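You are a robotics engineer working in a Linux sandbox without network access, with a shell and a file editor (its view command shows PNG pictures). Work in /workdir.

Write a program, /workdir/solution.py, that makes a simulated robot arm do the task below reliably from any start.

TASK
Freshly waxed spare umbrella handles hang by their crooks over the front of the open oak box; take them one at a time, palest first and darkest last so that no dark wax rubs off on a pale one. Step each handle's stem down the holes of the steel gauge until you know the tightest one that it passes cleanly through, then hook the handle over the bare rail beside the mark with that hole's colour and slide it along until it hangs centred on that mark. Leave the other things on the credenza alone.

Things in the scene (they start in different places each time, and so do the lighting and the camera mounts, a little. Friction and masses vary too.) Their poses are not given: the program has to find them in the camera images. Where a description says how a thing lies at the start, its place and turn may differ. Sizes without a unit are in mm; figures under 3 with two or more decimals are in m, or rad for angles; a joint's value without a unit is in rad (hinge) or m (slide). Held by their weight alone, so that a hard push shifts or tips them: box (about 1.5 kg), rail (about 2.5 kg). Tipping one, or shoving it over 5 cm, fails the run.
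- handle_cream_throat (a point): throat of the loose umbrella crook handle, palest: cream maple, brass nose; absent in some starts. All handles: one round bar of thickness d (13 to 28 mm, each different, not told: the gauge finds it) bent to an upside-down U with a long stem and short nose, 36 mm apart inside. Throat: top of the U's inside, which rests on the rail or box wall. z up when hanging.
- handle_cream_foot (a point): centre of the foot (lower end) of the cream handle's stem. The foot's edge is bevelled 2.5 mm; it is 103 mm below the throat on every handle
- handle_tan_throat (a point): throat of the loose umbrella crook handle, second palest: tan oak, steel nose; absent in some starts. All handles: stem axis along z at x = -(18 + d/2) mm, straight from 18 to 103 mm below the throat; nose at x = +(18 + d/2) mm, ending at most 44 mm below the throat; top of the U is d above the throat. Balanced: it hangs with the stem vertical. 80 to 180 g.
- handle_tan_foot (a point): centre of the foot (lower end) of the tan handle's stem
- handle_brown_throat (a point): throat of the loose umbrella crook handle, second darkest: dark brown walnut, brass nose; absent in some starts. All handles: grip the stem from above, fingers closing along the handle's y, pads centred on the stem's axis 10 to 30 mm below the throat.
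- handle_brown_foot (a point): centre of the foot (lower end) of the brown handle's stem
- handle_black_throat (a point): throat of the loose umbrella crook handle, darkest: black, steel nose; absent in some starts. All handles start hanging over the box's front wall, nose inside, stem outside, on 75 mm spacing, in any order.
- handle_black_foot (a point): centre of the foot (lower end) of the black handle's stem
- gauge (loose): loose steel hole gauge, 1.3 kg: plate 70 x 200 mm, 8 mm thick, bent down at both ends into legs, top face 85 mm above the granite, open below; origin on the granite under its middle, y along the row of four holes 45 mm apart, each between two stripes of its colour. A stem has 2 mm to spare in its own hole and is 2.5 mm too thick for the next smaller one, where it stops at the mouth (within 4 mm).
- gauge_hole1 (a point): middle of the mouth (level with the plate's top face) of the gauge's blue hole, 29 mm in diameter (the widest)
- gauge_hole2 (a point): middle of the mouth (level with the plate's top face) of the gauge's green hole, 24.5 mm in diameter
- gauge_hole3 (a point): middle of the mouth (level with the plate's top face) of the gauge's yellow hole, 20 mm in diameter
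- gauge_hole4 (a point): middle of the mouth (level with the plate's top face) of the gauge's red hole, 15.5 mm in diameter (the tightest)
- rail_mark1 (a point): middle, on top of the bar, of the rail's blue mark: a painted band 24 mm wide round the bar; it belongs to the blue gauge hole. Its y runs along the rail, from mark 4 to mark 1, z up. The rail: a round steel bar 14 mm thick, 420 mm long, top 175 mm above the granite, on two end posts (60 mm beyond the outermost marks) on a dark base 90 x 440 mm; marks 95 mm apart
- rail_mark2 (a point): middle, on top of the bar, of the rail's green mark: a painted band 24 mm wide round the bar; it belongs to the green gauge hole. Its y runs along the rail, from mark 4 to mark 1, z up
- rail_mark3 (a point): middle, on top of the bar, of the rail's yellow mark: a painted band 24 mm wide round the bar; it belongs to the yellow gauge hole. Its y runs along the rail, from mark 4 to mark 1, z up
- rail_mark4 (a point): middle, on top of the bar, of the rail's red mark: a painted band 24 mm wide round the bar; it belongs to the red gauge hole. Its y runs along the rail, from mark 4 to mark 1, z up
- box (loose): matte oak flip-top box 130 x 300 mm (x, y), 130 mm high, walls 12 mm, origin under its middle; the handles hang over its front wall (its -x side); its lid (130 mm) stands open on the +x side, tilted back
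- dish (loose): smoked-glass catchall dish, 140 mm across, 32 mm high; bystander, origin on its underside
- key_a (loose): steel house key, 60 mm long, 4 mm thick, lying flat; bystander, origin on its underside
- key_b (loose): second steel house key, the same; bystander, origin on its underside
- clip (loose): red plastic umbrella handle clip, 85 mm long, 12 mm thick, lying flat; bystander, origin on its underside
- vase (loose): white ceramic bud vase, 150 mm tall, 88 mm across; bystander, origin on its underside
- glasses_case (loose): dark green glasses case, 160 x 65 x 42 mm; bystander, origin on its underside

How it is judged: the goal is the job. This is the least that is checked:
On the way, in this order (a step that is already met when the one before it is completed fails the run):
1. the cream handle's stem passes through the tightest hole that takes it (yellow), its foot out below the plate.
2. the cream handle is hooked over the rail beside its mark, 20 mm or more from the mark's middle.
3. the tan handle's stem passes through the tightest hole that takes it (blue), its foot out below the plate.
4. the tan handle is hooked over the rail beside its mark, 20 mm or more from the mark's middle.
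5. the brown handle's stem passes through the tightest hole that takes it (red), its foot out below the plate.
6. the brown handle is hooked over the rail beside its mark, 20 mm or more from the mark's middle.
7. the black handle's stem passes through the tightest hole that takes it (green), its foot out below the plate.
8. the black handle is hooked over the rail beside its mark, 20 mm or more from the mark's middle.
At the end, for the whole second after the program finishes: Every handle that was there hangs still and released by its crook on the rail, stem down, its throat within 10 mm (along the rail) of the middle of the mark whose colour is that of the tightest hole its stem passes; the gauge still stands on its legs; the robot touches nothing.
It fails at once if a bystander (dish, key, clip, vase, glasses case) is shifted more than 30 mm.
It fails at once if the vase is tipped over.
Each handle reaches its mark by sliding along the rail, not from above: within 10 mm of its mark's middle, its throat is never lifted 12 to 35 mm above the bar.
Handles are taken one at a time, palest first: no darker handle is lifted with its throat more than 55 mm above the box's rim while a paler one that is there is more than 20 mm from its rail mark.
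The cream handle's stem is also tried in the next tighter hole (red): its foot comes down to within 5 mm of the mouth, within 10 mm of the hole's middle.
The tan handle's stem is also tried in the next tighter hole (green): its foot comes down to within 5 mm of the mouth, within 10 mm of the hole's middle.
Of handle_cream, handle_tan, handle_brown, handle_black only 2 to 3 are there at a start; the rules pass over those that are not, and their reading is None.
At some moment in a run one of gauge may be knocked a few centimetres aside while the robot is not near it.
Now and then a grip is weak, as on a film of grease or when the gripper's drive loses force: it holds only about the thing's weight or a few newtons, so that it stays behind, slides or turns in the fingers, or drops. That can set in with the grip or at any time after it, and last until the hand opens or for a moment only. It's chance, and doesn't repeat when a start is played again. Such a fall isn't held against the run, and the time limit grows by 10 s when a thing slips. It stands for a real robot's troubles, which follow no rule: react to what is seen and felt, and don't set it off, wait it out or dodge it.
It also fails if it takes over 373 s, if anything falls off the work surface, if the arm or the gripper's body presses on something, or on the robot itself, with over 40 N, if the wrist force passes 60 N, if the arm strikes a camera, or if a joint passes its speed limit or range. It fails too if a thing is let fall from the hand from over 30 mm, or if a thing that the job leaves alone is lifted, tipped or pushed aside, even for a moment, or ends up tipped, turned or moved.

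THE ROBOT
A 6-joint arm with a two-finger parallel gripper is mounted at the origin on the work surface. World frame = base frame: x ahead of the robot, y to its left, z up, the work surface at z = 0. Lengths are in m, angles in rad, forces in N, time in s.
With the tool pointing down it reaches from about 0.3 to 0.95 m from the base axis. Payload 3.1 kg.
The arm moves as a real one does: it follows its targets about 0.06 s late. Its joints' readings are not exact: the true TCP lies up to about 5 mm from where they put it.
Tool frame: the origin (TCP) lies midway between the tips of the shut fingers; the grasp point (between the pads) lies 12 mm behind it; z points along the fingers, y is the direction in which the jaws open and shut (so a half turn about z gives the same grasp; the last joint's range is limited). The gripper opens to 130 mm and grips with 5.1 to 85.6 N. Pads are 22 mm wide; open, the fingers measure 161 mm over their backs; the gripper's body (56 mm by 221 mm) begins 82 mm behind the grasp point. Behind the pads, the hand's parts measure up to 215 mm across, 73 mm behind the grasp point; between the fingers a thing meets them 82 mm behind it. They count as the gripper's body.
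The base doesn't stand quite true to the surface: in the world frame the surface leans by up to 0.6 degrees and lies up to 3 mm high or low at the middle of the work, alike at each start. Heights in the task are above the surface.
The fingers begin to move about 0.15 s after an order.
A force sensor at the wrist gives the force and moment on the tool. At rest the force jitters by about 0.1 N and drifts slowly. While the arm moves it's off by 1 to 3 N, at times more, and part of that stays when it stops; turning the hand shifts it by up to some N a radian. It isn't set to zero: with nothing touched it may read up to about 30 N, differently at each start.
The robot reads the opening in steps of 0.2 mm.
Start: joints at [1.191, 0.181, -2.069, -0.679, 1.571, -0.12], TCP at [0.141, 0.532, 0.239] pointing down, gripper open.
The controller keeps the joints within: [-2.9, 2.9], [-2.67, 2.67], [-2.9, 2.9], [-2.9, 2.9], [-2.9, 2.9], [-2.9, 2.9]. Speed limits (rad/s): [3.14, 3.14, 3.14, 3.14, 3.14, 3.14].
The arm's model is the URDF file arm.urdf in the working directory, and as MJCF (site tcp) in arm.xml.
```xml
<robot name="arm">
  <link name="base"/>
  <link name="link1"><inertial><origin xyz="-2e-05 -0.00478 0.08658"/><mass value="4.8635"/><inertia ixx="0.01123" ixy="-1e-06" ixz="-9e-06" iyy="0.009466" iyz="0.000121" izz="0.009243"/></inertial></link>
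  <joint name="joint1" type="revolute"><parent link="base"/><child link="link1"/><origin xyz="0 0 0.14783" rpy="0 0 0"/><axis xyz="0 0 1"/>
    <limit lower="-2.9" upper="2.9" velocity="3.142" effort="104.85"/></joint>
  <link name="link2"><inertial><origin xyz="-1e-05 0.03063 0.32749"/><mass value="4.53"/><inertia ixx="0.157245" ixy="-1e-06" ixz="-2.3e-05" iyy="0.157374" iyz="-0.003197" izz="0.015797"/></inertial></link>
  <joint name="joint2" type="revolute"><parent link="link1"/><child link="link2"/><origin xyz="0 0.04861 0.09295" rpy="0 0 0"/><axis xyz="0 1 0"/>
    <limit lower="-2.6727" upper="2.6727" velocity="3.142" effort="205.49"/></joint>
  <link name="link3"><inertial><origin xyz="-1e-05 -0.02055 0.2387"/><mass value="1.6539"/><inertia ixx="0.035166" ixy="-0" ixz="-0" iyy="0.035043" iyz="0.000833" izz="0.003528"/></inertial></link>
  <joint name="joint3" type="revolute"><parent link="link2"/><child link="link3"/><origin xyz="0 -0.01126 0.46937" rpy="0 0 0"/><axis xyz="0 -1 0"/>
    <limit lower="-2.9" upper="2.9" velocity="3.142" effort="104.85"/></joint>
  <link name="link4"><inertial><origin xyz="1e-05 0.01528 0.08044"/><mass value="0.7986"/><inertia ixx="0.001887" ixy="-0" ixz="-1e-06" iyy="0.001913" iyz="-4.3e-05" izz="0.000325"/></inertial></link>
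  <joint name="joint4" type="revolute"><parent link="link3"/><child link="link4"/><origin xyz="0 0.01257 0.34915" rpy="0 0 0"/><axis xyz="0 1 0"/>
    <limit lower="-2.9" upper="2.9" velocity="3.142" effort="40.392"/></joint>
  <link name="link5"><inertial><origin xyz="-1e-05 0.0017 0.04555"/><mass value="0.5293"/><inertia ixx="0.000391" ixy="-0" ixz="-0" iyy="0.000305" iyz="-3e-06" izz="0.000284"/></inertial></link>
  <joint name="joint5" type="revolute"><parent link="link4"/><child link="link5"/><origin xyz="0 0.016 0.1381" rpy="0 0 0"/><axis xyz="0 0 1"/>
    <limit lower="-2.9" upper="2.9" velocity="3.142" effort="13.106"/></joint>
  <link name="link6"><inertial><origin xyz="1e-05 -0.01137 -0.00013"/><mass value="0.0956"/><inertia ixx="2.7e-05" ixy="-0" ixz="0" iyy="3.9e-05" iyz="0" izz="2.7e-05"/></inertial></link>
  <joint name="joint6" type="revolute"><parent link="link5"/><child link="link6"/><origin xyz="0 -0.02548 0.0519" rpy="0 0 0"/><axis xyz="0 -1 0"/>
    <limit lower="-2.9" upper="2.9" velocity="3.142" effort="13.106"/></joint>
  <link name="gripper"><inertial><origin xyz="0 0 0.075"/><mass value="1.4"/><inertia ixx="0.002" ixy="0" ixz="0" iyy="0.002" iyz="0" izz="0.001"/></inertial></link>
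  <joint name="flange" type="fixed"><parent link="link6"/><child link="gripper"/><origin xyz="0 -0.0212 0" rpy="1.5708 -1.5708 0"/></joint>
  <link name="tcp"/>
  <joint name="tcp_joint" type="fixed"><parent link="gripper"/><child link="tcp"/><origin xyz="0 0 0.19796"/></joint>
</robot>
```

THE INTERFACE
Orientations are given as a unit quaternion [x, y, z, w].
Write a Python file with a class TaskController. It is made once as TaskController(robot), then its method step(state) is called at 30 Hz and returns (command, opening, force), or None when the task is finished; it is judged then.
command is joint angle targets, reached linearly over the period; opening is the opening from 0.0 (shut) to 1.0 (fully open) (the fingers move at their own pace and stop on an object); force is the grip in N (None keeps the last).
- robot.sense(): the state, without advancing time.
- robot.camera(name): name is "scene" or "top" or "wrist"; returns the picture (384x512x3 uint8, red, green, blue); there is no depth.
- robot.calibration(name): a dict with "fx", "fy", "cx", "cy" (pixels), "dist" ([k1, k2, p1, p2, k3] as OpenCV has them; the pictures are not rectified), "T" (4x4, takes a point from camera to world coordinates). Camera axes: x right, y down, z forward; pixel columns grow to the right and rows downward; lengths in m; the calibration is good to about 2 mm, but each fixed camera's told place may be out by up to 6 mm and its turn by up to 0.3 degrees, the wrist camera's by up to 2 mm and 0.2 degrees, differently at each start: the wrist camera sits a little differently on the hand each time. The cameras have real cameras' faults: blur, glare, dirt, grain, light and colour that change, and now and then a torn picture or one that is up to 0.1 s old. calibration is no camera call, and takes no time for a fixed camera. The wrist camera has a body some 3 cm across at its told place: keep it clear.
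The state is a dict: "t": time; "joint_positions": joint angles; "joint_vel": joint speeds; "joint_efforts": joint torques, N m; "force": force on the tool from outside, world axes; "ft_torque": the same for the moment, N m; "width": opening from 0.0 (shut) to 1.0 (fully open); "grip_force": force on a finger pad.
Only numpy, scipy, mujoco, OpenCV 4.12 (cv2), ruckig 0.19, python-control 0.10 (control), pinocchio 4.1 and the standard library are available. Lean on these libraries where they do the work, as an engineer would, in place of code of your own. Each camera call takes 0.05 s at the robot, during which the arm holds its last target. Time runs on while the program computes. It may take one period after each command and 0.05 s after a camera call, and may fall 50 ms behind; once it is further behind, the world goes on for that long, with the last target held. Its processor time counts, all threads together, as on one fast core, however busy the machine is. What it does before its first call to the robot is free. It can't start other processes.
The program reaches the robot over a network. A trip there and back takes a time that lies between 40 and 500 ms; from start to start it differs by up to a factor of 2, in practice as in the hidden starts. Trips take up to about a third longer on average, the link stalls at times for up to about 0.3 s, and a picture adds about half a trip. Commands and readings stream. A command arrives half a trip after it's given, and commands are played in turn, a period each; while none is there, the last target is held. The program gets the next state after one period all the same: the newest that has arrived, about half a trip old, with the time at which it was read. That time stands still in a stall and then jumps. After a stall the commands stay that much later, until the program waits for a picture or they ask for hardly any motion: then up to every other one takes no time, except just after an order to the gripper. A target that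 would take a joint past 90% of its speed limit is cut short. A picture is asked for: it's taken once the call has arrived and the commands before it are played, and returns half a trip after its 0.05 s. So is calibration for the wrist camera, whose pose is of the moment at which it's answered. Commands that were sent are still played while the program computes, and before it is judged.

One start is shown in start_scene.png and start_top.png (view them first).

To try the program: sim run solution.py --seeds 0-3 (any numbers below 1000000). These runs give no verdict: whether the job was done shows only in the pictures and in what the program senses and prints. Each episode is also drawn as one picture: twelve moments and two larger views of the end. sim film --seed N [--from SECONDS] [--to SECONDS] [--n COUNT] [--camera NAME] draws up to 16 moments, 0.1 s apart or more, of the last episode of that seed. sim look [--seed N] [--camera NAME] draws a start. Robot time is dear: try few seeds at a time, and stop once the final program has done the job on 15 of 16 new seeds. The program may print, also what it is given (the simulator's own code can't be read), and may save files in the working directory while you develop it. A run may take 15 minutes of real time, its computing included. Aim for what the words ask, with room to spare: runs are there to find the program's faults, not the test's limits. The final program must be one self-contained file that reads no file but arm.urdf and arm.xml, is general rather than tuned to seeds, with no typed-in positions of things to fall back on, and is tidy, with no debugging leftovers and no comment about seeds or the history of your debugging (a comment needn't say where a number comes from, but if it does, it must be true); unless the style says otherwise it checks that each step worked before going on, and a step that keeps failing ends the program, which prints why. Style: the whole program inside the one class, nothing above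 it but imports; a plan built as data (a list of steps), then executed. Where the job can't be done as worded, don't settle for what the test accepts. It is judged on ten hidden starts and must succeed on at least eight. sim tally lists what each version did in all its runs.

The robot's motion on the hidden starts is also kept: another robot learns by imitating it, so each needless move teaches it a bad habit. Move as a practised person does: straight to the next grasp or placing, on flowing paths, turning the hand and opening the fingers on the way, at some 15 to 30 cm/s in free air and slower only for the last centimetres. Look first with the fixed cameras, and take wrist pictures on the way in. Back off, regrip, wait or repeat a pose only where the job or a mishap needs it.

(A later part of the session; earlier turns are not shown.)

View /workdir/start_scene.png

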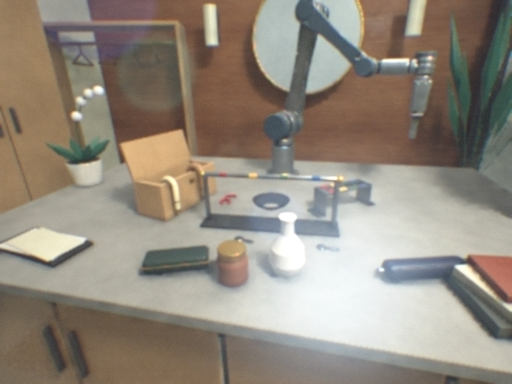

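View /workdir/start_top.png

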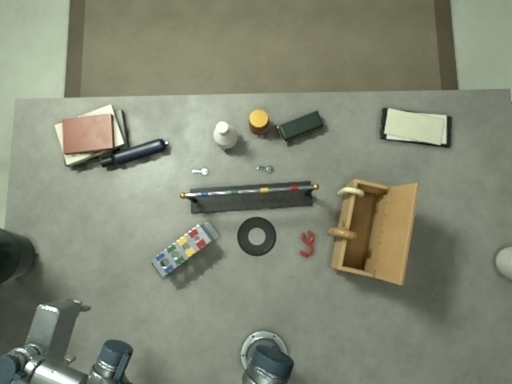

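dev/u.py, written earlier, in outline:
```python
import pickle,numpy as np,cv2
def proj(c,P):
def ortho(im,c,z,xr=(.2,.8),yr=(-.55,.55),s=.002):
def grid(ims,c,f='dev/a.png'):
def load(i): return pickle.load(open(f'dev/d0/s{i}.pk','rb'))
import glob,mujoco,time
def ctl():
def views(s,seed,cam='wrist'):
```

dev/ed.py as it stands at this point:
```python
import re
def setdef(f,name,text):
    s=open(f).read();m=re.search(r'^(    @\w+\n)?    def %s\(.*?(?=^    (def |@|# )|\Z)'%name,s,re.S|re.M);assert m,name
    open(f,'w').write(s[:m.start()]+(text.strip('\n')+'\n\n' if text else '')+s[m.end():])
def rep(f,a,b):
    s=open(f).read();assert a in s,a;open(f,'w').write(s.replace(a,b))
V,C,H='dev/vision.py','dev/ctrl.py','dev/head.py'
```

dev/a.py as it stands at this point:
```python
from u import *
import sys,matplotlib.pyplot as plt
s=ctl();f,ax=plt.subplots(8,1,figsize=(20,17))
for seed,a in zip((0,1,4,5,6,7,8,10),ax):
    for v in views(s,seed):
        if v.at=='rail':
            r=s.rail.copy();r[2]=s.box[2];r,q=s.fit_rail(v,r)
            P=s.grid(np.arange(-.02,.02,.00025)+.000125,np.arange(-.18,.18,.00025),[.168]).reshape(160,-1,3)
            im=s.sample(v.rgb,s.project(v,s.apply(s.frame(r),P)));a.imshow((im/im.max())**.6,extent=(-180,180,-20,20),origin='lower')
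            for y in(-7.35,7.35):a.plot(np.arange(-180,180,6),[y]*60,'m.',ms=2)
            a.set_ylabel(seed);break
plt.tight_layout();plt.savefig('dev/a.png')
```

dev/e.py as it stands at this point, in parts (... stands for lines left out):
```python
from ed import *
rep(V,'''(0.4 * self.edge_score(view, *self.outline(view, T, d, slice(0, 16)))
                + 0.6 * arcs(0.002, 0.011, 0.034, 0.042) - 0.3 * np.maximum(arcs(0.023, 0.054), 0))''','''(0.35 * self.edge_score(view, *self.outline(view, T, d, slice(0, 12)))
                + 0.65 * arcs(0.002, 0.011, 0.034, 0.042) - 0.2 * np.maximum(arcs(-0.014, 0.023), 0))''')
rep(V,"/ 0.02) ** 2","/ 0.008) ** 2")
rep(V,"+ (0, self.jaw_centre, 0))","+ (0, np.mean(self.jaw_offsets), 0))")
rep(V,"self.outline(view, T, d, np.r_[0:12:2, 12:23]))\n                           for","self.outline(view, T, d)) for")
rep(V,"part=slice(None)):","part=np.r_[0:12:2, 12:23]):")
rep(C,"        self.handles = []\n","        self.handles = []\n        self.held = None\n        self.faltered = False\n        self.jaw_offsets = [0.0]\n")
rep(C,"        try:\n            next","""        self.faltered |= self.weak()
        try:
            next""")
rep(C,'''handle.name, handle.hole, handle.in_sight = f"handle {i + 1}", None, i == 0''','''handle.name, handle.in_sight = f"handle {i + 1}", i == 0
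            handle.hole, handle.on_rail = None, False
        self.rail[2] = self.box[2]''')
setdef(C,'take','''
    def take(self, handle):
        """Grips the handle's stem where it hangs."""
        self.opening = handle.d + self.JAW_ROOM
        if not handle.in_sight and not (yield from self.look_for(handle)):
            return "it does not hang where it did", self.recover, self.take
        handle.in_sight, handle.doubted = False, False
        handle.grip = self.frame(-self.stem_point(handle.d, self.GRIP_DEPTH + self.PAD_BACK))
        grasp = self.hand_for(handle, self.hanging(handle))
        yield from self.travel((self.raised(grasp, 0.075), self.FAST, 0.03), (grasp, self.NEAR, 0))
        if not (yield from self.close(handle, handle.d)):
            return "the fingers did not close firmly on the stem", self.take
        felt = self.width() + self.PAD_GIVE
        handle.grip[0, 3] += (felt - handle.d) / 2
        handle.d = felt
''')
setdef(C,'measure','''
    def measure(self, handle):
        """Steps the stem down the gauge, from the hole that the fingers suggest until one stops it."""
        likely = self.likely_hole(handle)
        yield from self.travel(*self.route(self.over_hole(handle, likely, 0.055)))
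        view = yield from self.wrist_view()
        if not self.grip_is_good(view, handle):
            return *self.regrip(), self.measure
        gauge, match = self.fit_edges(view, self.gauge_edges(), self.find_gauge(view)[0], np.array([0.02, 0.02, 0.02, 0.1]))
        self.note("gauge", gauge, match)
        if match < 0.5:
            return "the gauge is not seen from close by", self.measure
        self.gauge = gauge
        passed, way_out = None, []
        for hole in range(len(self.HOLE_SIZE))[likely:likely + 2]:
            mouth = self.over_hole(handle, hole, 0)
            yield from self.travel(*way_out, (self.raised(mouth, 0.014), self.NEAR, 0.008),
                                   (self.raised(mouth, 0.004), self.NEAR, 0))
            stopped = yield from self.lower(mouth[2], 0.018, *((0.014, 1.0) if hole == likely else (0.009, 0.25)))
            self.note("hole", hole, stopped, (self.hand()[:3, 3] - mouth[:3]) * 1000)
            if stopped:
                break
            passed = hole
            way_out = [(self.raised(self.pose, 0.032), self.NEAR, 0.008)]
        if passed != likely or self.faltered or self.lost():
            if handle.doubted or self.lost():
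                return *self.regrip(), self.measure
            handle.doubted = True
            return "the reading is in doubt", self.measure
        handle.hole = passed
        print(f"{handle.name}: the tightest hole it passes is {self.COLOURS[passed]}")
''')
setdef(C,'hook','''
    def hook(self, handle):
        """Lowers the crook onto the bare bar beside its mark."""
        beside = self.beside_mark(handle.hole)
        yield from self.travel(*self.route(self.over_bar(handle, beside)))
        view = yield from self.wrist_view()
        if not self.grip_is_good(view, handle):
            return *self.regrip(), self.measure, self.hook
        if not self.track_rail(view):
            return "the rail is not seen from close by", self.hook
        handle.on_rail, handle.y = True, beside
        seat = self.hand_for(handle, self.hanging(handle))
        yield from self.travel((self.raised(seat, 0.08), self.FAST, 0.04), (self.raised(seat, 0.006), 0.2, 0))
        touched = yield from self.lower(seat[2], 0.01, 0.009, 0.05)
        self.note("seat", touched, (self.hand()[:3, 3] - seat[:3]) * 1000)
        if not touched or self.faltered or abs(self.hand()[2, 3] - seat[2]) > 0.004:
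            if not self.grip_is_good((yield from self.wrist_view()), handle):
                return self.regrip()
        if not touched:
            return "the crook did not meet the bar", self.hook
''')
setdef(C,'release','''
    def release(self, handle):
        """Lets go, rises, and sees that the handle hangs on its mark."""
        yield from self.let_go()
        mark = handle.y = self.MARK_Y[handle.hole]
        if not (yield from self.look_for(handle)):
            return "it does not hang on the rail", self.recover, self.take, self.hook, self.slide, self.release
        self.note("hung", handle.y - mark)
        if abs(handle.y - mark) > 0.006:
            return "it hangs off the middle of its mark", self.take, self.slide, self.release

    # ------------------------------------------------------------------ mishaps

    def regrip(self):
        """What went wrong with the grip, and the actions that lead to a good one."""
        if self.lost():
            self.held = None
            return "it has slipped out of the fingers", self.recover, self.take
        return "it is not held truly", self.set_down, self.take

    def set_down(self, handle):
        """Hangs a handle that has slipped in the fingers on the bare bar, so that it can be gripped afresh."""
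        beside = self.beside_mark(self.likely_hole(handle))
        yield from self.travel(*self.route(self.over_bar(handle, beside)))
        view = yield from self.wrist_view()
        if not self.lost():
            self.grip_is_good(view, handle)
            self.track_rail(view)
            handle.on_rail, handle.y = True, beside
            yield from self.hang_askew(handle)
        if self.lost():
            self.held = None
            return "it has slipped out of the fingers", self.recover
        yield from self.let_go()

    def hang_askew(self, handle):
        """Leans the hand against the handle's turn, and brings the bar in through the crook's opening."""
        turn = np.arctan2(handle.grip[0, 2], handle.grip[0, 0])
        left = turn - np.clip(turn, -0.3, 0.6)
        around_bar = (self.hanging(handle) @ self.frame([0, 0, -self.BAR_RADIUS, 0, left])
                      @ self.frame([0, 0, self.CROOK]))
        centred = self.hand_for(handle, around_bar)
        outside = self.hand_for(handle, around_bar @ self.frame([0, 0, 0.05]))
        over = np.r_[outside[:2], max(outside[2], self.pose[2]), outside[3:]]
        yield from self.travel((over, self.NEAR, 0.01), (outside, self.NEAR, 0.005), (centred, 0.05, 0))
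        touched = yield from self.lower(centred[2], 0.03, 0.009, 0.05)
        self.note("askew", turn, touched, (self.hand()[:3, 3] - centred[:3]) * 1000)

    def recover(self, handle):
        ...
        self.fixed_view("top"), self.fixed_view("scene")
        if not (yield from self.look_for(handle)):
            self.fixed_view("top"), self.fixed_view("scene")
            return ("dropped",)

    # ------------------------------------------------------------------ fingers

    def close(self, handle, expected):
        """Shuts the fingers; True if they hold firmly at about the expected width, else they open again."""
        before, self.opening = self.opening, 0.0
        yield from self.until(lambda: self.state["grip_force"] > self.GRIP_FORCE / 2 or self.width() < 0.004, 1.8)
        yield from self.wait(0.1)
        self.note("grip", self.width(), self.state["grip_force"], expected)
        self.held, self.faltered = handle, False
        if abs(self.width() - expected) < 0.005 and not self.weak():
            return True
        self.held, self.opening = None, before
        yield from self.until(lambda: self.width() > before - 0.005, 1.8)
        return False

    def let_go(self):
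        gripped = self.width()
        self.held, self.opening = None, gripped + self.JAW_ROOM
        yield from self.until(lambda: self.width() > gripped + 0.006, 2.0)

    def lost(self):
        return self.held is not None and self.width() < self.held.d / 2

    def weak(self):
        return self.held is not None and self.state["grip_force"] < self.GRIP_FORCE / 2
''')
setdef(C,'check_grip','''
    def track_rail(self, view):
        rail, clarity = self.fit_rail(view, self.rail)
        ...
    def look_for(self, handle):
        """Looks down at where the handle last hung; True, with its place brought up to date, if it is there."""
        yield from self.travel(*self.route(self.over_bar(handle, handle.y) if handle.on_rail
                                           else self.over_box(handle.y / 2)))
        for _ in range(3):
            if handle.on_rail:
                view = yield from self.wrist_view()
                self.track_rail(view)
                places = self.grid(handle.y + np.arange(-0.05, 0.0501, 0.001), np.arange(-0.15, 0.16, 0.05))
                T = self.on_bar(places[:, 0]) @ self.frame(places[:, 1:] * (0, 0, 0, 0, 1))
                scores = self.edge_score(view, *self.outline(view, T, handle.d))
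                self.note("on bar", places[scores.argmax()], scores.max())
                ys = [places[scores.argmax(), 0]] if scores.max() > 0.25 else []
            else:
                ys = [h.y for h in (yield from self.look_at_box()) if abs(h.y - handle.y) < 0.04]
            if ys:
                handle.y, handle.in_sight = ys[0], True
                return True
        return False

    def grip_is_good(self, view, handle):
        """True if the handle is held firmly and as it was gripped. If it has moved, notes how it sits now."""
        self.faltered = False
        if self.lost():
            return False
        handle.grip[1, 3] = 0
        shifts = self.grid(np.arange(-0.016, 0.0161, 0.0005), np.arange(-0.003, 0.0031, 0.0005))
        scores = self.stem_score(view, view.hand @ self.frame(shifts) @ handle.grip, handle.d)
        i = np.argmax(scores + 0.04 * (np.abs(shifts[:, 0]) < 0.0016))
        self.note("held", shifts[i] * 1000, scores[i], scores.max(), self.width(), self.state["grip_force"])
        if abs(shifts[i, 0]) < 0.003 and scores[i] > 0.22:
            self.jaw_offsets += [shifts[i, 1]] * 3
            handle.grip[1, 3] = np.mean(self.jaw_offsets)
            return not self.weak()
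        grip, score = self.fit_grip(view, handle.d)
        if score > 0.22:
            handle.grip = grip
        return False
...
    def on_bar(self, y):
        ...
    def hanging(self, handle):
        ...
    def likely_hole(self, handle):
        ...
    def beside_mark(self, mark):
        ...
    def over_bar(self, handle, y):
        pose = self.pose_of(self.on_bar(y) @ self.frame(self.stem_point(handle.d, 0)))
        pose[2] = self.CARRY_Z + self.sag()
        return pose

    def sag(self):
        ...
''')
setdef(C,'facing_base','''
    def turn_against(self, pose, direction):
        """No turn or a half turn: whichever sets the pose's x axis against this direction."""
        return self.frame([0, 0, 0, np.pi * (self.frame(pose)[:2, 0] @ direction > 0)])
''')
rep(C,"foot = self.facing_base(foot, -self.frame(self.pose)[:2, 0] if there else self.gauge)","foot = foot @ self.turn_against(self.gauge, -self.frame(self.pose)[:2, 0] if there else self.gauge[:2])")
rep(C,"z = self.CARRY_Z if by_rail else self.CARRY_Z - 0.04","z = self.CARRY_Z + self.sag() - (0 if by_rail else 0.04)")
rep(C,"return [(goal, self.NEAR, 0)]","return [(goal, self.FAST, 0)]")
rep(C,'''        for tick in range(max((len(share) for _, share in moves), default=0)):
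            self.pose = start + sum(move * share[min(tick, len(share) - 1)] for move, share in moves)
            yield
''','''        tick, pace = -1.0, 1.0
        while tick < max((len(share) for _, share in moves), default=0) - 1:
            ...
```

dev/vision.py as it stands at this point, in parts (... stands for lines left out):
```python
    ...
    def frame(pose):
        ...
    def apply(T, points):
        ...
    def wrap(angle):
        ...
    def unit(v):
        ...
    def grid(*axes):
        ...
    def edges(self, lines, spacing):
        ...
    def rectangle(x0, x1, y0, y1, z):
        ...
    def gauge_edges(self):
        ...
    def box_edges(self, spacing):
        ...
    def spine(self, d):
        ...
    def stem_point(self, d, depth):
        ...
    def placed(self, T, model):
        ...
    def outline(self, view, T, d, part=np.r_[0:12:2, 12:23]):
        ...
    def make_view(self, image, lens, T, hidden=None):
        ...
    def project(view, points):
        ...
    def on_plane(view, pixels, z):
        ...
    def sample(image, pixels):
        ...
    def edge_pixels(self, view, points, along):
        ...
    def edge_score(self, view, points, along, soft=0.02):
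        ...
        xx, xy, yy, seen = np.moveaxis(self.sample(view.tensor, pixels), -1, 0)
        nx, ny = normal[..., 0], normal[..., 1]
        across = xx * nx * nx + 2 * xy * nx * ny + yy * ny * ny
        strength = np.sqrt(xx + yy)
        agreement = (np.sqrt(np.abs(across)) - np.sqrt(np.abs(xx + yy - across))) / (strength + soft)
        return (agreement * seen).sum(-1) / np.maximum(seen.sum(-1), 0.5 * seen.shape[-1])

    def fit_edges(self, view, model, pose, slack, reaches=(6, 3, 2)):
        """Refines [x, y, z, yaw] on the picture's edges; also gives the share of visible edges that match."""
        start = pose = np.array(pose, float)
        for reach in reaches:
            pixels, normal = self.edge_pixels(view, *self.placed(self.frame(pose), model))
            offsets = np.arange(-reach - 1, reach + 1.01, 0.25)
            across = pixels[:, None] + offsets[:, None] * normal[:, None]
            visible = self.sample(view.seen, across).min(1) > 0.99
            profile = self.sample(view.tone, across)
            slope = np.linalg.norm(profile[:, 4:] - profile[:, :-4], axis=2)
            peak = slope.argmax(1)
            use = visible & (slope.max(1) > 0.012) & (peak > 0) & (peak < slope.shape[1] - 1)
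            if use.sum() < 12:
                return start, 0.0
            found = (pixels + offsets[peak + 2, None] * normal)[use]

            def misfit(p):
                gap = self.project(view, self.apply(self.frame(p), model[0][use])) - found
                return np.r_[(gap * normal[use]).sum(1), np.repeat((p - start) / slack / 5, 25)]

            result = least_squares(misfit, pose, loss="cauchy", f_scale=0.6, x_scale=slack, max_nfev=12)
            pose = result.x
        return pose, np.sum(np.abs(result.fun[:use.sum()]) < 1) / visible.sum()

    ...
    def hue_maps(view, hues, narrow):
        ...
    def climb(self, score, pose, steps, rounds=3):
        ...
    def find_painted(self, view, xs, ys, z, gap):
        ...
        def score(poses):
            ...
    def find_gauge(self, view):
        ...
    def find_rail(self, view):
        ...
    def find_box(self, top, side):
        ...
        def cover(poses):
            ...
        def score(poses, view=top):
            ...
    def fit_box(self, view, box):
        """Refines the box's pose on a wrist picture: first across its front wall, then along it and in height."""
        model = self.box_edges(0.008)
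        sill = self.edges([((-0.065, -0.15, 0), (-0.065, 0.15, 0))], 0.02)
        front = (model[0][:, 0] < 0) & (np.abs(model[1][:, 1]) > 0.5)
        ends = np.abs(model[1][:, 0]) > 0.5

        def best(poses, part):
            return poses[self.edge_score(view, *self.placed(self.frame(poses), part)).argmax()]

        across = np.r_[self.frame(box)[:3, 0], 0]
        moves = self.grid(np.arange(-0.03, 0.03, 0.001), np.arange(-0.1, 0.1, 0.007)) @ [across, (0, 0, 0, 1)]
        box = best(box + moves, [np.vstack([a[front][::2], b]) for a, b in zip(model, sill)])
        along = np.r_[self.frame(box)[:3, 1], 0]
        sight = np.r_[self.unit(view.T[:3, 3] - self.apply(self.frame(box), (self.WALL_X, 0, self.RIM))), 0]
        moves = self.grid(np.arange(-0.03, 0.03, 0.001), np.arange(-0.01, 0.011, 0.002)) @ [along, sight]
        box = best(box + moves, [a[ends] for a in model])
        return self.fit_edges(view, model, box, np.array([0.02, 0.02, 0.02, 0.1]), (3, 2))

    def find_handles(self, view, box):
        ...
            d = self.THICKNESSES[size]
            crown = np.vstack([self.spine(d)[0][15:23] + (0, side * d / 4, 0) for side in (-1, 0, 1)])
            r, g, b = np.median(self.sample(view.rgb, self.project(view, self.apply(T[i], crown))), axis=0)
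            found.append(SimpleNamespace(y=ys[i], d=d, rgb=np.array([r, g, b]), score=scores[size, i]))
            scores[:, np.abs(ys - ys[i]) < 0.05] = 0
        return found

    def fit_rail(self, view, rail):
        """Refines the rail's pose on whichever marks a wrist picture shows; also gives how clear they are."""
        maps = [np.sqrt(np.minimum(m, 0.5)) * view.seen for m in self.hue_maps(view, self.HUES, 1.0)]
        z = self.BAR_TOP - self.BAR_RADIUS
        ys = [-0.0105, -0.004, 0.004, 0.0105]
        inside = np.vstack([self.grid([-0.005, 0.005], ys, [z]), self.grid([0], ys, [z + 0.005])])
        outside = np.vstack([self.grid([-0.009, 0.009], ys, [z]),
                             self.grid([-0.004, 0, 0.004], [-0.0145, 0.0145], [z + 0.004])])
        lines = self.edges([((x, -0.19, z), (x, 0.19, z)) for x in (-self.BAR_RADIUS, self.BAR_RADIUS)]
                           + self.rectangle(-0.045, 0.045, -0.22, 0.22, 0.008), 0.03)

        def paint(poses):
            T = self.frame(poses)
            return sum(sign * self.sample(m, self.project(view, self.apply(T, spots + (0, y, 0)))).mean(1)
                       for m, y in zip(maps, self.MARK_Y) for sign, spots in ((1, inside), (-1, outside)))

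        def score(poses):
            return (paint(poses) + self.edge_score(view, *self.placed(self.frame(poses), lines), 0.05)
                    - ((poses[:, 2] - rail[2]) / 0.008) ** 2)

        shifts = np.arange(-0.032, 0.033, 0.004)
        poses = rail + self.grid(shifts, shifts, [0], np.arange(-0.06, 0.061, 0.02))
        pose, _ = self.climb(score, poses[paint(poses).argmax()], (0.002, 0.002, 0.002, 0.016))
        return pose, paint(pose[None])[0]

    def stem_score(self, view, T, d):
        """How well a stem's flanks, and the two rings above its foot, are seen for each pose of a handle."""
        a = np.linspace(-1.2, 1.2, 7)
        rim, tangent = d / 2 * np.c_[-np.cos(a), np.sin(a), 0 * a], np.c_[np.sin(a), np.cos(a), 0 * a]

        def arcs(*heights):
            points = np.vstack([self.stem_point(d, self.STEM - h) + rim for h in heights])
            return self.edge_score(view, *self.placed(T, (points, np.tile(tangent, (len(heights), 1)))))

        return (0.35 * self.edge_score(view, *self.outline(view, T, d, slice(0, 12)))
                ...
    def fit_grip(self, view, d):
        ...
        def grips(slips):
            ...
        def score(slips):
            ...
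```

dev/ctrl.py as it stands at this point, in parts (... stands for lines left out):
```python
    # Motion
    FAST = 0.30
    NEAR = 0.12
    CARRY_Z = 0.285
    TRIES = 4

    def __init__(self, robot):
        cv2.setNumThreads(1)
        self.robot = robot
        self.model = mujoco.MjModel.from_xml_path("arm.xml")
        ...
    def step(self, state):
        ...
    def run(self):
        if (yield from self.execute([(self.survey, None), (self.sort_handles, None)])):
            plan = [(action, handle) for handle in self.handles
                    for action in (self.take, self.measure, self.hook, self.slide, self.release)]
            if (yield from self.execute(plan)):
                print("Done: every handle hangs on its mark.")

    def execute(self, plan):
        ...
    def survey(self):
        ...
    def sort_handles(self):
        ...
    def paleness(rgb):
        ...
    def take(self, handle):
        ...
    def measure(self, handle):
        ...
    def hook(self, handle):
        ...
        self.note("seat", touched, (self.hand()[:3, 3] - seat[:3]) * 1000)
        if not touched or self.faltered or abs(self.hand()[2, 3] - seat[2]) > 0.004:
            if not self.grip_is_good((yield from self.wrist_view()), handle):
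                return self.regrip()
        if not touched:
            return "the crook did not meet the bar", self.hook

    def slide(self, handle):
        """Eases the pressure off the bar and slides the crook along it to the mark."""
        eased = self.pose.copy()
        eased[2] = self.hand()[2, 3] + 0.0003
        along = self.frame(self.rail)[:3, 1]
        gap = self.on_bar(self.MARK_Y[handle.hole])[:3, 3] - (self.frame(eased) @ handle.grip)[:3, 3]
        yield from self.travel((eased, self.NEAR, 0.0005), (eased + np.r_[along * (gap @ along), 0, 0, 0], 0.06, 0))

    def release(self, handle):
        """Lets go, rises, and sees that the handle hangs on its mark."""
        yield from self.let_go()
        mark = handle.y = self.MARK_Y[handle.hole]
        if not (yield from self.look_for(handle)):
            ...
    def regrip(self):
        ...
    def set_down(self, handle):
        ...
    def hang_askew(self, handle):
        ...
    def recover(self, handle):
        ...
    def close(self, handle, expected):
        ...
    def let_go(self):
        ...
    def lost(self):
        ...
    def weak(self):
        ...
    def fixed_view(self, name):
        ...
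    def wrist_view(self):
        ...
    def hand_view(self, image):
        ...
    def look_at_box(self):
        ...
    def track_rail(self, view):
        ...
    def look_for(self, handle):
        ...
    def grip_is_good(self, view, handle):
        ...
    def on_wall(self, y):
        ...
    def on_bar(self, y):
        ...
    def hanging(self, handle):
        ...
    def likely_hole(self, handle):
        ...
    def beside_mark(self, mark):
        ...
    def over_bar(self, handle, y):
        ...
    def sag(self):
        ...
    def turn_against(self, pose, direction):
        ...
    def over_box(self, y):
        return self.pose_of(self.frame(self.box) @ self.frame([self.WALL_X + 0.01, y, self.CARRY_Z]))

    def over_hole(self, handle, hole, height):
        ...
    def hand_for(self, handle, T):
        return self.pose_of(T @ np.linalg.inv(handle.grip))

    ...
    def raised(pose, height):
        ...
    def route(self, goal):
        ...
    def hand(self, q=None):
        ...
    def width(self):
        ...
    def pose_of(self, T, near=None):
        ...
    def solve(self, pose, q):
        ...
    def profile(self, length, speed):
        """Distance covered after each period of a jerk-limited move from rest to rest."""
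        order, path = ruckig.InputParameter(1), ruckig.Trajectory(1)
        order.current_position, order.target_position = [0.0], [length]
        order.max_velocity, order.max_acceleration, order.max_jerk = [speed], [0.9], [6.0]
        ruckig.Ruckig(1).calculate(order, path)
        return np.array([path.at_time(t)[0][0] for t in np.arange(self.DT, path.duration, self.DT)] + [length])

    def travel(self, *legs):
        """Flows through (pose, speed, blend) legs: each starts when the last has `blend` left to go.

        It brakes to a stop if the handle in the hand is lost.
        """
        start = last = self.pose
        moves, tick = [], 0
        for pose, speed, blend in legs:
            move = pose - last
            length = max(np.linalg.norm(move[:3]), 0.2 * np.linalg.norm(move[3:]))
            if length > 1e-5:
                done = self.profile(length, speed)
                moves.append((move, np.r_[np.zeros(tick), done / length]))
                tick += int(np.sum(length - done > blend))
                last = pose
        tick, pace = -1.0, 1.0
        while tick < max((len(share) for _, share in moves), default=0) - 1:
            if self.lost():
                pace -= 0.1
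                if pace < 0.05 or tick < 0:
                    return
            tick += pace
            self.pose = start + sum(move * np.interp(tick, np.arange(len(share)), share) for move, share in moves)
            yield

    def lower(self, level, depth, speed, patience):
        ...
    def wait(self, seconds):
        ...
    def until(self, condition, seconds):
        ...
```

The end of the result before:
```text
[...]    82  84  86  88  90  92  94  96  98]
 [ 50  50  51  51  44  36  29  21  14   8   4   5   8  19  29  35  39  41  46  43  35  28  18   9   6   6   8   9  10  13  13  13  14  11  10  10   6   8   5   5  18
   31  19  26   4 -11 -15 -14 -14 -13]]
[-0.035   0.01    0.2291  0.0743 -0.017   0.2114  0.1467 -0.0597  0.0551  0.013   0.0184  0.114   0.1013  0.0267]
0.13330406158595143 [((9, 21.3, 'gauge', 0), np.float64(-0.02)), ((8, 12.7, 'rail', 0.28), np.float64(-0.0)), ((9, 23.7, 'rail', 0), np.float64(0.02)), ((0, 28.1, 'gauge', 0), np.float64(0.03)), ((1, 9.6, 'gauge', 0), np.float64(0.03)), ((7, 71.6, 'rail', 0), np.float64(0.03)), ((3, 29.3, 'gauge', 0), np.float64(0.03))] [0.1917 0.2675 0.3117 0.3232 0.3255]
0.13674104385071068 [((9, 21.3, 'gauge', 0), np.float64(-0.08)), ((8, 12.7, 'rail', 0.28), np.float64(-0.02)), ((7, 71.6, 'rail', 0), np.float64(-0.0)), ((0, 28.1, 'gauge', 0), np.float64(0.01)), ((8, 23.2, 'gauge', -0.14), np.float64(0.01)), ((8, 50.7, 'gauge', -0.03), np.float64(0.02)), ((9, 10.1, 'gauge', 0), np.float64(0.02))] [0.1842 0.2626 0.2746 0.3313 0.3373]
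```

```bash
cd /workdir; cat > dev/dips.py <<'E'
from u import *
import sys
for seed in sys.argv[1:]:
    L=pickle.load(open(f'dev/r/s{seed}.pk','rb'))[3];g=L[:,8]
    for i in range(1,len(L)-20):
        if g[i-1]>66>g[i] and L[i+8,7]<L[i-1,7]+5:
            j=np.nonzero(g[:i]<60)[0][-1];print(seed,L[i,0].round(1),'since grip',(L[i,0]-L[j,0]).round(2),g[i:i+20].round().astype(int),'\n    dz',((L[i:i+20,17]-L[j,17])*1e3).round().astype(int),'cmd',((L[i,11]-L[j,11])*1e3).round())
E
python dev/dips.py 0 1 2 3 4 5 6 7 8 9 10; sim film --seed 7 --from 89.8 --to 91.3 --n 12; cp $(ls -t pics/*|head -1) dev/c.png
```

View /workdir/dev/c.png

```text
4 31.0 since grip 3.51 [52 18 70 70 70 70 70 70 70 70 70 70 70 70 70 70 70 70 70 70] 
    dz [116 116 116 116 116 116 116 116 116 116 115 116 118 122 126 132 137 143 148 155] cmd 116.0
4 54.1 since grip 0.51 [22 14 70 70 70 70 70 70 70 70 70 70 70 70 70 70 70 70 70 70] 
    dz [  4   7  12  19  28  37  46  55  65  72  82  93 101 109 115 120 124 127 131 132] cmd 48.0
6 28.6 since grip 0.24 [29  9  5  4  4  4  4  4  4  4 70 70 70 70 70 70 70 70 70 70] 
    dz [ 0  0  0  0  0  0  0  0  1  2  4  9 14 19 26 36 46 53 63 73] cmd 2.0
7 89.5 since grip 0.23 [47 42 41 41 41 41 41 41 70 70 70 70 70 70 70 70 70 70 70 70] 
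    dz [ 0  0  0  0  0  0  0  1  4  8 13 19 25 35 46 53 62 74 81 92] cmd 2.0
8 6.7 since grip 0.22 [42 34 32 32 32 32 32 32 32 70 70 70 70 70 70 70 70 70 70 70] 
    dz [ 0  0  0  0  0  1  2  4  6 11 15 22 29 39 46 58 65 75 85 96] cmd 2.0
8 67.1 since grip 0.53 [29 70 70 70 70 70 70 70 70 70 70 70 70 70 70 70 70 70 70 70] 
    dz [  9  15  21  28  36  45  54  64  76  84  93 101 109 116 123 126 130 133 135 136] cmd 57.0
9 43.1 since grip 0.19 [39 25 20 20 19 19 19 19 19 19 70 70 70 70 70 70 70 70 70 70] 
    dz [ 0  0  0  0  0  0  0  0  1  3  8 13 19 28 37 43 53 65 74 81] cmd 1.0
picture: /workdir/pics/part_1_7.png
```

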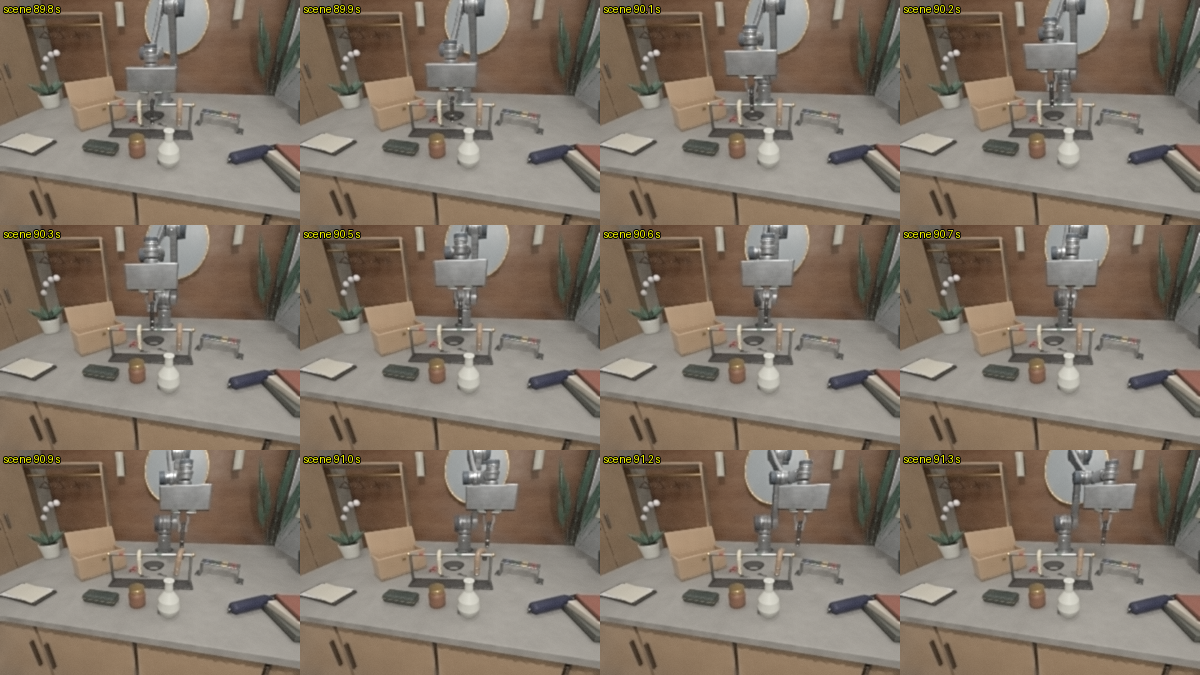

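```bash
cd /workdir; cat > dev/e.py <<'E'
from ed import *
rep(V,'''(0.35 * self.edge_score(view, *self.outline(view, T, d, slice(0, 12)))
                + 0.65 * arcs(0.002, 0.011, 0.034, 0.042) - 0.2 * np.maximum(arcs(-0.014, 0.023), 0))''','''(0.35 * self.edge_score(view, *self.outline(view, T, d, slice(0, 9)))
                + 0.65 * arcs(0.001, 0.003, 0.009, 0.033, 0.036, 0.041)
                - 0.15 * np.maximum(arcs(-0.028, 0.022, 0.053), 0))''')
setdef(V,'fit_grip','''
    def grip(self, d, slip):
        """Pose in the hand of a handle that has slipped: [down its stem, turn about the pads, sideways]."""
        slip = np.asarray(slip)
        slide, turn, aside = slip[..., :1], slip[..., 1:2], slip[..., 2:]
        return (self.frame(turn * (0, 0, 0, 0, 1) + aside * (0, 1, 0, 0, 0) + (0, 0, self.PAD_BACK, 0, 0))
                @ self.frame(slide * (0, 0, -1) - self.stem_point(d, self.GRIP_DEPTH)))

    def fit_slip(self, view, handle, slides, trust):
        """The slip that best explains a picture of the held handle; `trust` favours the turn it last had."""
        def score(slips):
            change = np.abs(slips - handle.slip)
            return (self.stem_score(view, view.hand @ self.grip(handle.d, slips), handle.d)
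                    + trust * (change[:, 1] < 0.06) - 3 * change[:, 0])

        slips = self.grid(handle.slip[0] + slides, np.r_[-0.26:0.5:0.015, 0.5:1.8:0.03], [handle.slip[2]])
        steps = (0.002 * (len(slides) > 1), 0.008, 0.001)
        return max((self.climb(score, s, steps) for s in slips[np.argsort(-score(slips))[:4]]), key=lambda f: f[1])
''')
setdef(V,'fit_rail','''
    def fit_rail(self, view, rail):
        """Refines the rail's pose on whichever marks a wrist picture shows; also gives how clear they are."""
        z = self.BAR_TOP - self.BAR_RADIUS
        ys = [-0.007, 0, 0.007]
        inside, outside = (np.vstack([self.grid([-x, x], ys, [z]), self.grid([-0.003, 0, 0.003], [-y, y], [z + 0.006])])
                           for x, y in ((0.0058, 0.0105), (0.0088, 0.0135)))
        plain = [m * view.seen for m in self.hue_maps(view, self.HUES, 0.5)]
        even = [np.sqrt(np.minimum(m, 0.5)) * view.seen for m in self.hue_maps(view, self.HUES, 1.0)]

        def paint(poses, maps):
            T = self.frame(poses)
            return sum(sign * self.sample(m, self.project(view, self.apply(T, spots + (0, y, 0)))).mean(1)
                       for m, y in zip(maps, self.MARK_Y) for sign, spots in ((1, inside), (-1, outside)))

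        def straightness(poses):
            """How sharp the bar and its base stay when averaged along their length."""
            strip = self.grid(np.arange(-0.07, 0.07, 0.001), np.linspace(-0.13, 0.13, 30), [z])
            pixels = self.project(view, self.apply(self.frame(poses), strip)).reshape(len(poses), -1, 30, 2)
            seen = self.sample(view.seen, pixels)[..., None] > 0.99
            slope = np.diff(self.sample(view.tone, pixels), axis=1) * (seen[:, 1:] & seen[:, :-1])
            return (slope.mean(2) ** 2).sum((1, 2))

        shifts = np.arange(-0.033, 0.034, 0.003)
        poses = rail + self.grid(shifts, shifts, [0], np.arange(-0.06, 0.061, 0.02))
        pose, _ = self.climb(straightness, poses[paint(poses, even).argmax()], (0, 0, 0, 0.03), 6)
        plain = [m * view.tone.mean(2) for m in plain]
        pose, _ = self.climb(lambda p: paint(p, plain), pose, (0.003, 0.002, 0, 0), 5)
        return pose, paint(pose[None], even)[0]
''')
rep(V,"/ visible.sum()","/ max(visible.sum(), len(visible) / 2)")
rep(C,"CARRY_Z = 0.285","LOOK_Z = 0.285\n    CARRY_Z = 0.31")
rep(C,"TRIES = 4","TRIES = 6")
rep(C,"y, self.CARRY_Z]))","y, self.LOOK_Z]))")
rep(C,"pose[2] = self.CARRY_Z + self.sag()","pose[2] = self.clear_height()")
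rep(C,"z = self.CARRY_Z + self.sag() - (0 if by_rail else 0.04)","z = self.clear_height() - (0 if by_rail else 0.05)")
setdef(C,'sag','''
    def clear_height(self):
        """Height of the hand at which it, and what it holds, passes over the handles on the rail."""
        return self.CARRY_Z + max(0.0, self.held.slip[0]) if self.held else self.LOOK_Z - 0.015
''')
rep(C,"np.linalg.inv(handle.grip)","np.linalg.inv(self.grip(handle.d, handle.slip))")
rep(C,'self.state["grip_force"] < self.GRIP_FORCE / 2','self.state["grip_force"] < 0.85 * self.GRIP_FORCE')
rep(C,"self.jaw_offsets = [0.0]","self.asides = []")
setdef(C,'take','''
    def take(self, handle):
        """Grips the handle's stem where it hangs."""
        self.opening = handle.d + self.JAW_ROOM
        if not handle.in_sight and not (yield from self.look_for(handle)):
            return "it does not hang where it did", self.recover, self.take
        handle.in_sight = handle.doubted = handle.moved = False
        handle.slip = np.array([0, 0, np.median(self.asides or [0])])
        handle.grasp = self.hand_for(handle, self.hanging(handle))
        yield from self.travel((self.raised(handle.grasp, 0.075), self.FAST, 0.03), (handle.grasp, self.NEAR, 0))
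        if not (yield from self.close(handle, handle.d)):
            return "the fingers did not close on the stem", self.take
        handle.d = self.width() + self.PAD_GIVE
''')
setdef(C,'close','''
    def close(self, handle, expected):
        """Shuts the fingers; True if they stop at about the expected width, else they open again."""
        before, self.opening = self.opening, 0.0
        yield
        self.watch_gauge()
        yield from self.until(lambda: self.state["grip_force"] > 2 or self.width() < 0.004, 1.8)
        yield from self.until(lambda: self.state["grip_force"] > 0.9 * self.GRIP_FORCE, 0.2)
        self.note("grip", self.width(), self.state["grip_force"], expected)
        if abs(self.width() - expected) < 0.006:
            self.held, self.faltered = handle, False
            return True
        self.opening = before
        yield from self.until(lambda: self.width() > before - 0.005, 1.8)
        return False
''')
setdef(C,'measure','''
    def measure(self, handle):
        """Steps the stem down the gauge, from the hole that the fingers suggest to the one that stops it."""
        likely = self.likely_hole(handle)
        yield from self.travel(*self.route(self.over_hole(handle, likely, 0.06, short=0.045)))
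        if self.failed_at_grasp():
            return self.regrip(self.measure)
        view = yield from self.wrist_view()
        if not self.check_grip(view, handle):
            return self.regrip(self.measure)
        if not self.track_gauge(view):
            yield from self.travel((self.raised(self.over_hole(handle, likely, 0.06, short=0.1), 0.15), self.FAST, 0))
            self.track_gauge((yield from self.wrist_view()))
            return "the gauge is not where it was", self.measure
        passed, way_out = None, []
        margin = 0.016 if handle.moved else 0.0
        for hole in range(len(self.HOLE_SIZE))[likely:likely + 2]:
            mouth = self.over_hole(handle, hole, 0)
            yield from self.travel(*way_out, (self.raised(mouth, 0.015 + margin), 0.18, 0.008),
                                   (self.raised(mouth, 0.004 + margin), self.NEAR, 0))
            speed, patience = (0.014, 0.8) if hole == likely else (0.009, 0.2)
            stopped = yield from self.lower(mouth[2] - 0.019 - margin / 2, speed, patience)
            self.note("hole", hole, stopped, (self.hand()[:3, 3] - mouth[:3]) * 1000)
            if stopped:
                self.learn_slide(handle, self.hand()[2, 3] - mouth[2] + 0.002)
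                break
            passed = hole
            way_out = [(np.r_[self.pose[:2], mouth[2] + 0.015 + margin, self.pose[3:]], self.NEAR, 0.008)]
        if passed != likely or self.faltered or self.lost():
            if handle.doubted or self.lost():
                return self.regrip(self.measure)
            handle.doubted = self.faltered = True
            return "the reading is in doubt", self.measure
        handle.hole = passed
        print(f"{handle.name}: the tightest hole it passes is {self.COLOURS[passed]}")
''')
setdef(C,'hook','''
    def hook(self, handle):
        """Lowers the crook onto the bare bar beside its mark."""
        beside, turn = self.beside_mark(handle.hole), handle.slip[1]
        yield from self.travel(*self.route(self.over_bar(handle, beside)))
        if self.failed_at_grasp():
            return self.regrip(self.hook)
        view = yield from self.wrist_view()
        felt = self.faltered
        if not self.check_grip(view, handle):
            return self.regrip(self.hook) if felt else self.regrip(self.measure, self.hook)
        if not felt and abs(handle.slip[1] - turn) > 0.06:
            return "it may have slipped while it was gauged", self.measure, self.hook
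        if not self.track_rail(view):
            return "the rail is not seen from close by", self.hook
        handle.on_rail, handle.y = True, beside
        seat = self.hand_for(handle, self.hanging(handle))
        margin = 0.016 if handle.moved else 0.006
        yield from self.travel((self.raised(seat, 0.1), self.FAST, 0.04), (self.raised(seat, margin), 0.2, 0))
        touched = yield from self.lower(seat[2] - margin - 0.004, 0.008, 0.05)
        self.note("seat", touched, (self.hand()[:3, 3] - seat[:3]) * 1000)
        high = self.hand()[2, 3] - seat[2]
        if not touched or self.faltered:
            self.faltered = True
            if not self.check_grip((yield from self.wrist_view()), handle):
                return self.regrip()
            if not touched or high > margin - 0.001:
                return "the crook did not settle on the bar", self.hook
        elif not handle.moved:
            sight = view.T[:3, 3] - self.hanging(handle)[:3, 3]
            self.rail[:3] += sight / sight[2] * high
''')
setdef(C,'slide','''
    def slide(self, handle):
        """Eases the pressure off the bar and slides the crook along it to the mark."""
        eased, centred = self.pose.copy(), self.hand_for(handle, self.on_bar(self.MARK_Y[handle.hole]))
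        eased[2] = centred[2] = self.hand()[2, 3] + 0.0007
        handle.grasp = None
        yield from self.travel((eased, self.NEAR, 0.0005), (centred, 0.06, 0))
''')
rep(C,'''    # ------------------------------------------------------------------ mishaps
''','''    def settle(self, handle):
        """Watches the foot of a handle on the rail until it has stopped swinging."""
        foot = self.apply(self.hanging(handle), self.stem_point(handle.d, self.STEM - 0.01))
        start, first, places = self.state["t"], None, []
        while self.state["t"] < start + 10:
            yield from self.wait(0.04 + 0.07 * (len(places) % 3))
            view = self.hand_view(self.robot.camera("wrist"))
            patch = cv2.getRectSubPix(view.tone, (44, 56), tuple(self.project(view, foot)))
            patch = cv2.resize(patch, None, fx=5, fy=5, interpolation=cv2.INTER_CUBIC)
            if first is None:
                first = patch[60:-60, 40:-40]
            places.append(cv2.minMaxLoc(cv2.matchTemplate(patch, first, cv2.TM_CCOEFF_NORMED))[3])
            if len(places) >= 4 and np.ptp(places[-4:], axis=0).max() <= 3:
                self.note("still", self.state["t"] - start, np.array(places).T - [[40], [60]])
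                return None
        self.note("swing", np.array(places).T - [[40], [60]])
        return "it is still swinging", self.settle

    # ------------------------------------------------------------------ mishaps
''')
rep(C,"            if (yield from self.execute(plan)):","            if (yield from self.execute(plan + [(self.settle, self.handles[-1])])):")
rep(C,'its mark", self.take,','its mark", self.settle, self.take,')
setdef(C,'regrip','''
    def regrip(self, *then):
        """What went wrong with the grip, and the actions that lead to a good one and on from there."""
        if self.lost():
            self.held = None
            return "it has slipped out of the fingers", self.recover, self.take, *then
        if self.failed_at_grasp():
            return "the grip is weak", self.grip_again, *then
        return "it is not held truly", self.set_down, self.take, *then

    def grip_again(self, handle):
        """Leaves the handle hanging where it is and opens and shuts the fingers."""
        yield from self.travel((handle.grasp, 0.05, 0), guarded=False)
        yield from self.let_go()
        if not (yield from self.close(handle, handle.d)):
            return "the fingers did not close on the stem", self.take

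    def learn_slide(self, handle, early):
        """A foot that touches early has slid down, and what looked like a turn was partly that slide."""
        if handle.moved or abs(early) > 0.005:
            foot = self.apply(self.grip(handle.d, handle.slip), self.stem_point(handle.d, self.STEM))
            sight = foot - self.mount[:3, 3]
            handle.slip += early * np.array([1, sight[0] / sight[2] / (self.STEM - self.GRIP_DEPTH), 0])
            handle.moved = True
''')
rep(C,"            self.grip_is_good(view, handle)\n","            self.check_grip(view, handle)\n")
rep(C,'''self.recover
        yield from self.let_go()
''','''self.recover
        yield from self.let_go()
        if not (yield from self.look_for(handle)):
            return "it does not hang on the rail", self.recover
        return (yield from self.settle(handle))
''')
rep(C,"np.arctan2(handle.grip[0, 2], handle.grip[0, 0])","handle.slip[1]")
rep(C,'''        touched = yield from self.lower(centred[2], 0.03, 0.009, 0.05)
        self.note("askew", turn, touched, (self.hand()[:3, 3] - centred[:3]) * 1000)
''','''        touched = yield from self.lower(centred[2] - 0.035, 0.009, 0.05)
        self.note("askew", turn, touched, (self.hand()[:3, 3] - centred[:3]) * 1000)
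        yield from self.travel((np.r_[centred[:2], self.hand()[2, 3] + 0.0007, centred[3:]], self.NEAR, 0))
''')
setdef(C,'grip_is_good','''
    def watch_gauge(self):
        """Checks with the top camera whether the gauge has been moved."""
        gauge, score = self.find_gauge(self.fixed_view("top"))
        if score > 0.17 and 0.02 < np.linalg.norm((gauge - self.gauge)[:2]) < 0.15:
            self.note("gauge moved", gauge, score)
            self.gauge = np.r_[gauge[:2], self.gauge[2], gauge[3]]

    def track_gauge(self, view):
        gauge, match = self.fit_edges(view, self.gauge_edges(), self.find_gauge(view)[0])
        self.note("gauge", gauge, match)
        found = match > 0.6 and np.linalg.norm((gauge - self.gauge)[:3]) < 0.15 and abs(gauge[2]) < 0.018
        if found:
            self.gauge = gauge
        return found

    def check_grip(self, view, handle):
        """Sees how the handle sits in the fingers; True if the job can go on with that grip."""
        if self.lost():
            return False
        slip, score = self.fit_slip(view, handle, np.zeros(1), 0.08)
        self.note("held", slip, score)
        if self.faltered or abs(slip[1] - handle.slip[1]) > 0.05:
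            slip, score = self.fit_slip(view, handle, np.arange(-0.008, 0.037, 0.004), 0.01)
            self.note("slip", slip, score)
            handle.moved, self.faltered = True, False
        else:
            slip[1] = (slip[1] + handle.slip[1]) / 2
        if score < 0.2:
            return False
        self.asides.append(slip[2])
        handle.slip = np.r_[slip[:2], np.median(self.asides)]
        return slip[0] < 0.02 and -0.2 < slip[1] < 0.45 and not self.weak()
''')
rep(V,"def fit_edges(self, view, model, pose, slack, reaches","def fit_edges(self, view, model, pose, reaches")
rep(V,"        start = pose = np.array(pose, float)\n","        start = pose = np.array(pose, float)\n        slack = np.array([0.02, 0.02, 0.02, 0.1])\n")
rep(V,"box, np.array([0.02, 0.02, 0.02, 0.1]), (3, 2))","box, (3, 2))")
setdef(C,'over_hole','''
    def over_hole(self, handle, hole, height, short=0.0):
        """Hand pose that puts the foot over a hole, or short of it, with the row of holes across the picture."""
        foot = self.frame(self.gauge) @ self.frame([0, self.HOLE_Y[hole], self.PLATE_TOP + height])
        outward = self.unit(self.gauge[:2])
        camera_side = -self.frame(self.pose)[:2, 0]
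        foot = foot @ self.turn_against(self.gauge, outward + 0.5 * camera_side if short else camera_side)
        return self.hand_for(handle, foot @ self.frame((short, 0, 0) - self.stem_point(handle.d, self.STEM)))
''')
setdef(C,'lower','''
    def lower(self, bottom, speed, patience):
        """Feels its way down to a height, yielding sideways. True if something stops it for `patience` seconds."""
        top, pressed = self.pose[2], 0.0
        unloaded = np.median(self.forces, axis=0)
        for _ in range(round(12 / self.DT)):
            if self.lost():
                break
            z = self.hand()[2, 3]
            arriving = z > top + 0.001
            if z > top - 0.001 and not pressed:
                unloaded = np.median(self.forces, axis=0)
            force = np.median(self.forces[-3:], axis=0) - unloaded
            if force[2] > 3 and not arriving:
                pressed += self.DT
                if pressed > patience:
                    return True
            elif z < bottom + 0.003:
                return False
            else:
                pressed = 0.0
                lead = min(z, top) - max(0.0035, 0.35 * speed)
                self.pose[2] = min(self.pose[2], max(self.pose[2] - speed * self.DT, lead, bottom))
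            if z < top - 0.002:
                push = np.linalg.norm(force[:2])
                self.pose[:2] += self.unit(force[:2]) * np.clip(push - 1, 0, 8) * 0.0005 * self.DT
            yield
        return True
''')
rep(C,"def travel(self, *legs):","def travel(self, *legs, guarded=True):")
rep(C,"            if self.lost():\n                pace","            if pace < 1 or guarded and (self.lost() or self.failed_at_grasp()):\n                pace")
rep(C,"is lost.\n","is lost, or if the grip fails as it is picked up.\n")
rep(C,"    def weak(self):",'''    def failed_at_grasp(self):
        """True once the grip has gone weak with the handle still on its perch."""
        return self.held is not None and self.unlifted

    def weak(self):''')
rep(C,"        self.faltered |= self.weak()\n",'''        if self.weak():
            self.faltered = True
            grasp = self.held.grasp
            self.unlifted |= grasp is not None and np.linalg.norm((self.pose - grasp)[:3]) < 0.008
''')
rep(C,"        self.faltered = False\n        self.asides","        self.faltered = self.unlifted = False\n        self.asides")
rep(C,"self.held, self.faltered = handle, False","self.held = handle\n            self.faltered = self.unlifted = self.weak()")
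rep(C,'''                places = self.grid(handle.y + np.arange(-0.05, 0.0501, 0.001), np.arange(-0.15, 0.16, 0.05))
                T = self.on_bar(places[:, 0]) @ self.frame(places[:, 1:] * (0, 0, 0, 0, 1))
                scores = self.edge_score(view, *self.outline(view, T, handle.d))
''','''                places = self.grid(handle.y + np.arange(-0.04, 0.0401, 0.0005), np.arange(-0.15, 0.16, 0.03))
                T = self.on_bar(places[:, 0]) @ self.frame(places[:, 1:] * (0, 0, 0, 1))
                scores = self.edge_score(view, *self.outline(view, T, handle.d, np.r_[4, 8, 12:23]), 0.04)
''')
rep(C,"0]] if scores.max() > 0.25","0]] if scores.max() > 0.15")
rep(C,"        self.rail[2] = self.box[2]","        self.rail[2] = self.gauge[2] = self.box[2]")
E
python dev/e.py && cat > dev/a.py <<'E'
from u import *
s=ctl()
for seed in (0,1,4,6,7,8,9):
    R=[]
    for v in views(s,seed):
        if v.at=='rail':
            r=s.rail.copy();r[2]=s.box[2];t=time.process_time();r,q=s.fit_rail(v,r);R.append(np.r_[r,q,time.process_time()-t])
    print(seed,R[0],np.std(R,0),np.min(R,0)[4])
E
OMP_NUM_THREADS=1 python dev/a.py
```

```text
0 [0.6908 0.0332 0.0051 0.1172 1.0837 0.1865] [0.0003 0.0005 0.0002 0.0016 0.1943 0.0143] 0.6411942839622498
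1 [0.6242 0.1125 0.0051 6.2321 1.4095 0.2221] [0.0003 0.0006 0.0002 0.0023 0.4861 0.0183] 0.38499459624290466
4 [ 0.6792 -0.0044  0.0024  0.1103  1.6026  0.2131] [0.0076 0.0004 0.     0.0157 0.5078 0.0184] 0.11667044460773468
6 [0.5354 0.0452 0.0052 0.0884 0.9213 0.271 ] [0.0004 0.0011 0.0001 0.0019 0.1641 0.042 ] 0.6273835897445679
7 [0.6049 0.0018 0.0047 0.099  1.1694 0.1859] [0.0002 0.0008 0.0002 0.0016 0.2262 0.0225] 0.44630852341651917
8 [ 0.6334  0.0403  0.0048 -0.031   0.7709  0.2419] [0.0005 0.0003 0.0001 0.0015 0.3243 0.027 ] 0.31215357780456543
9 [0.6596 0.03   0.0049 0.008  0.8167 0.1508] [0.0026 0.0006 0.     0.0168 0.1467 0.0104] 0.4540255665779114
```

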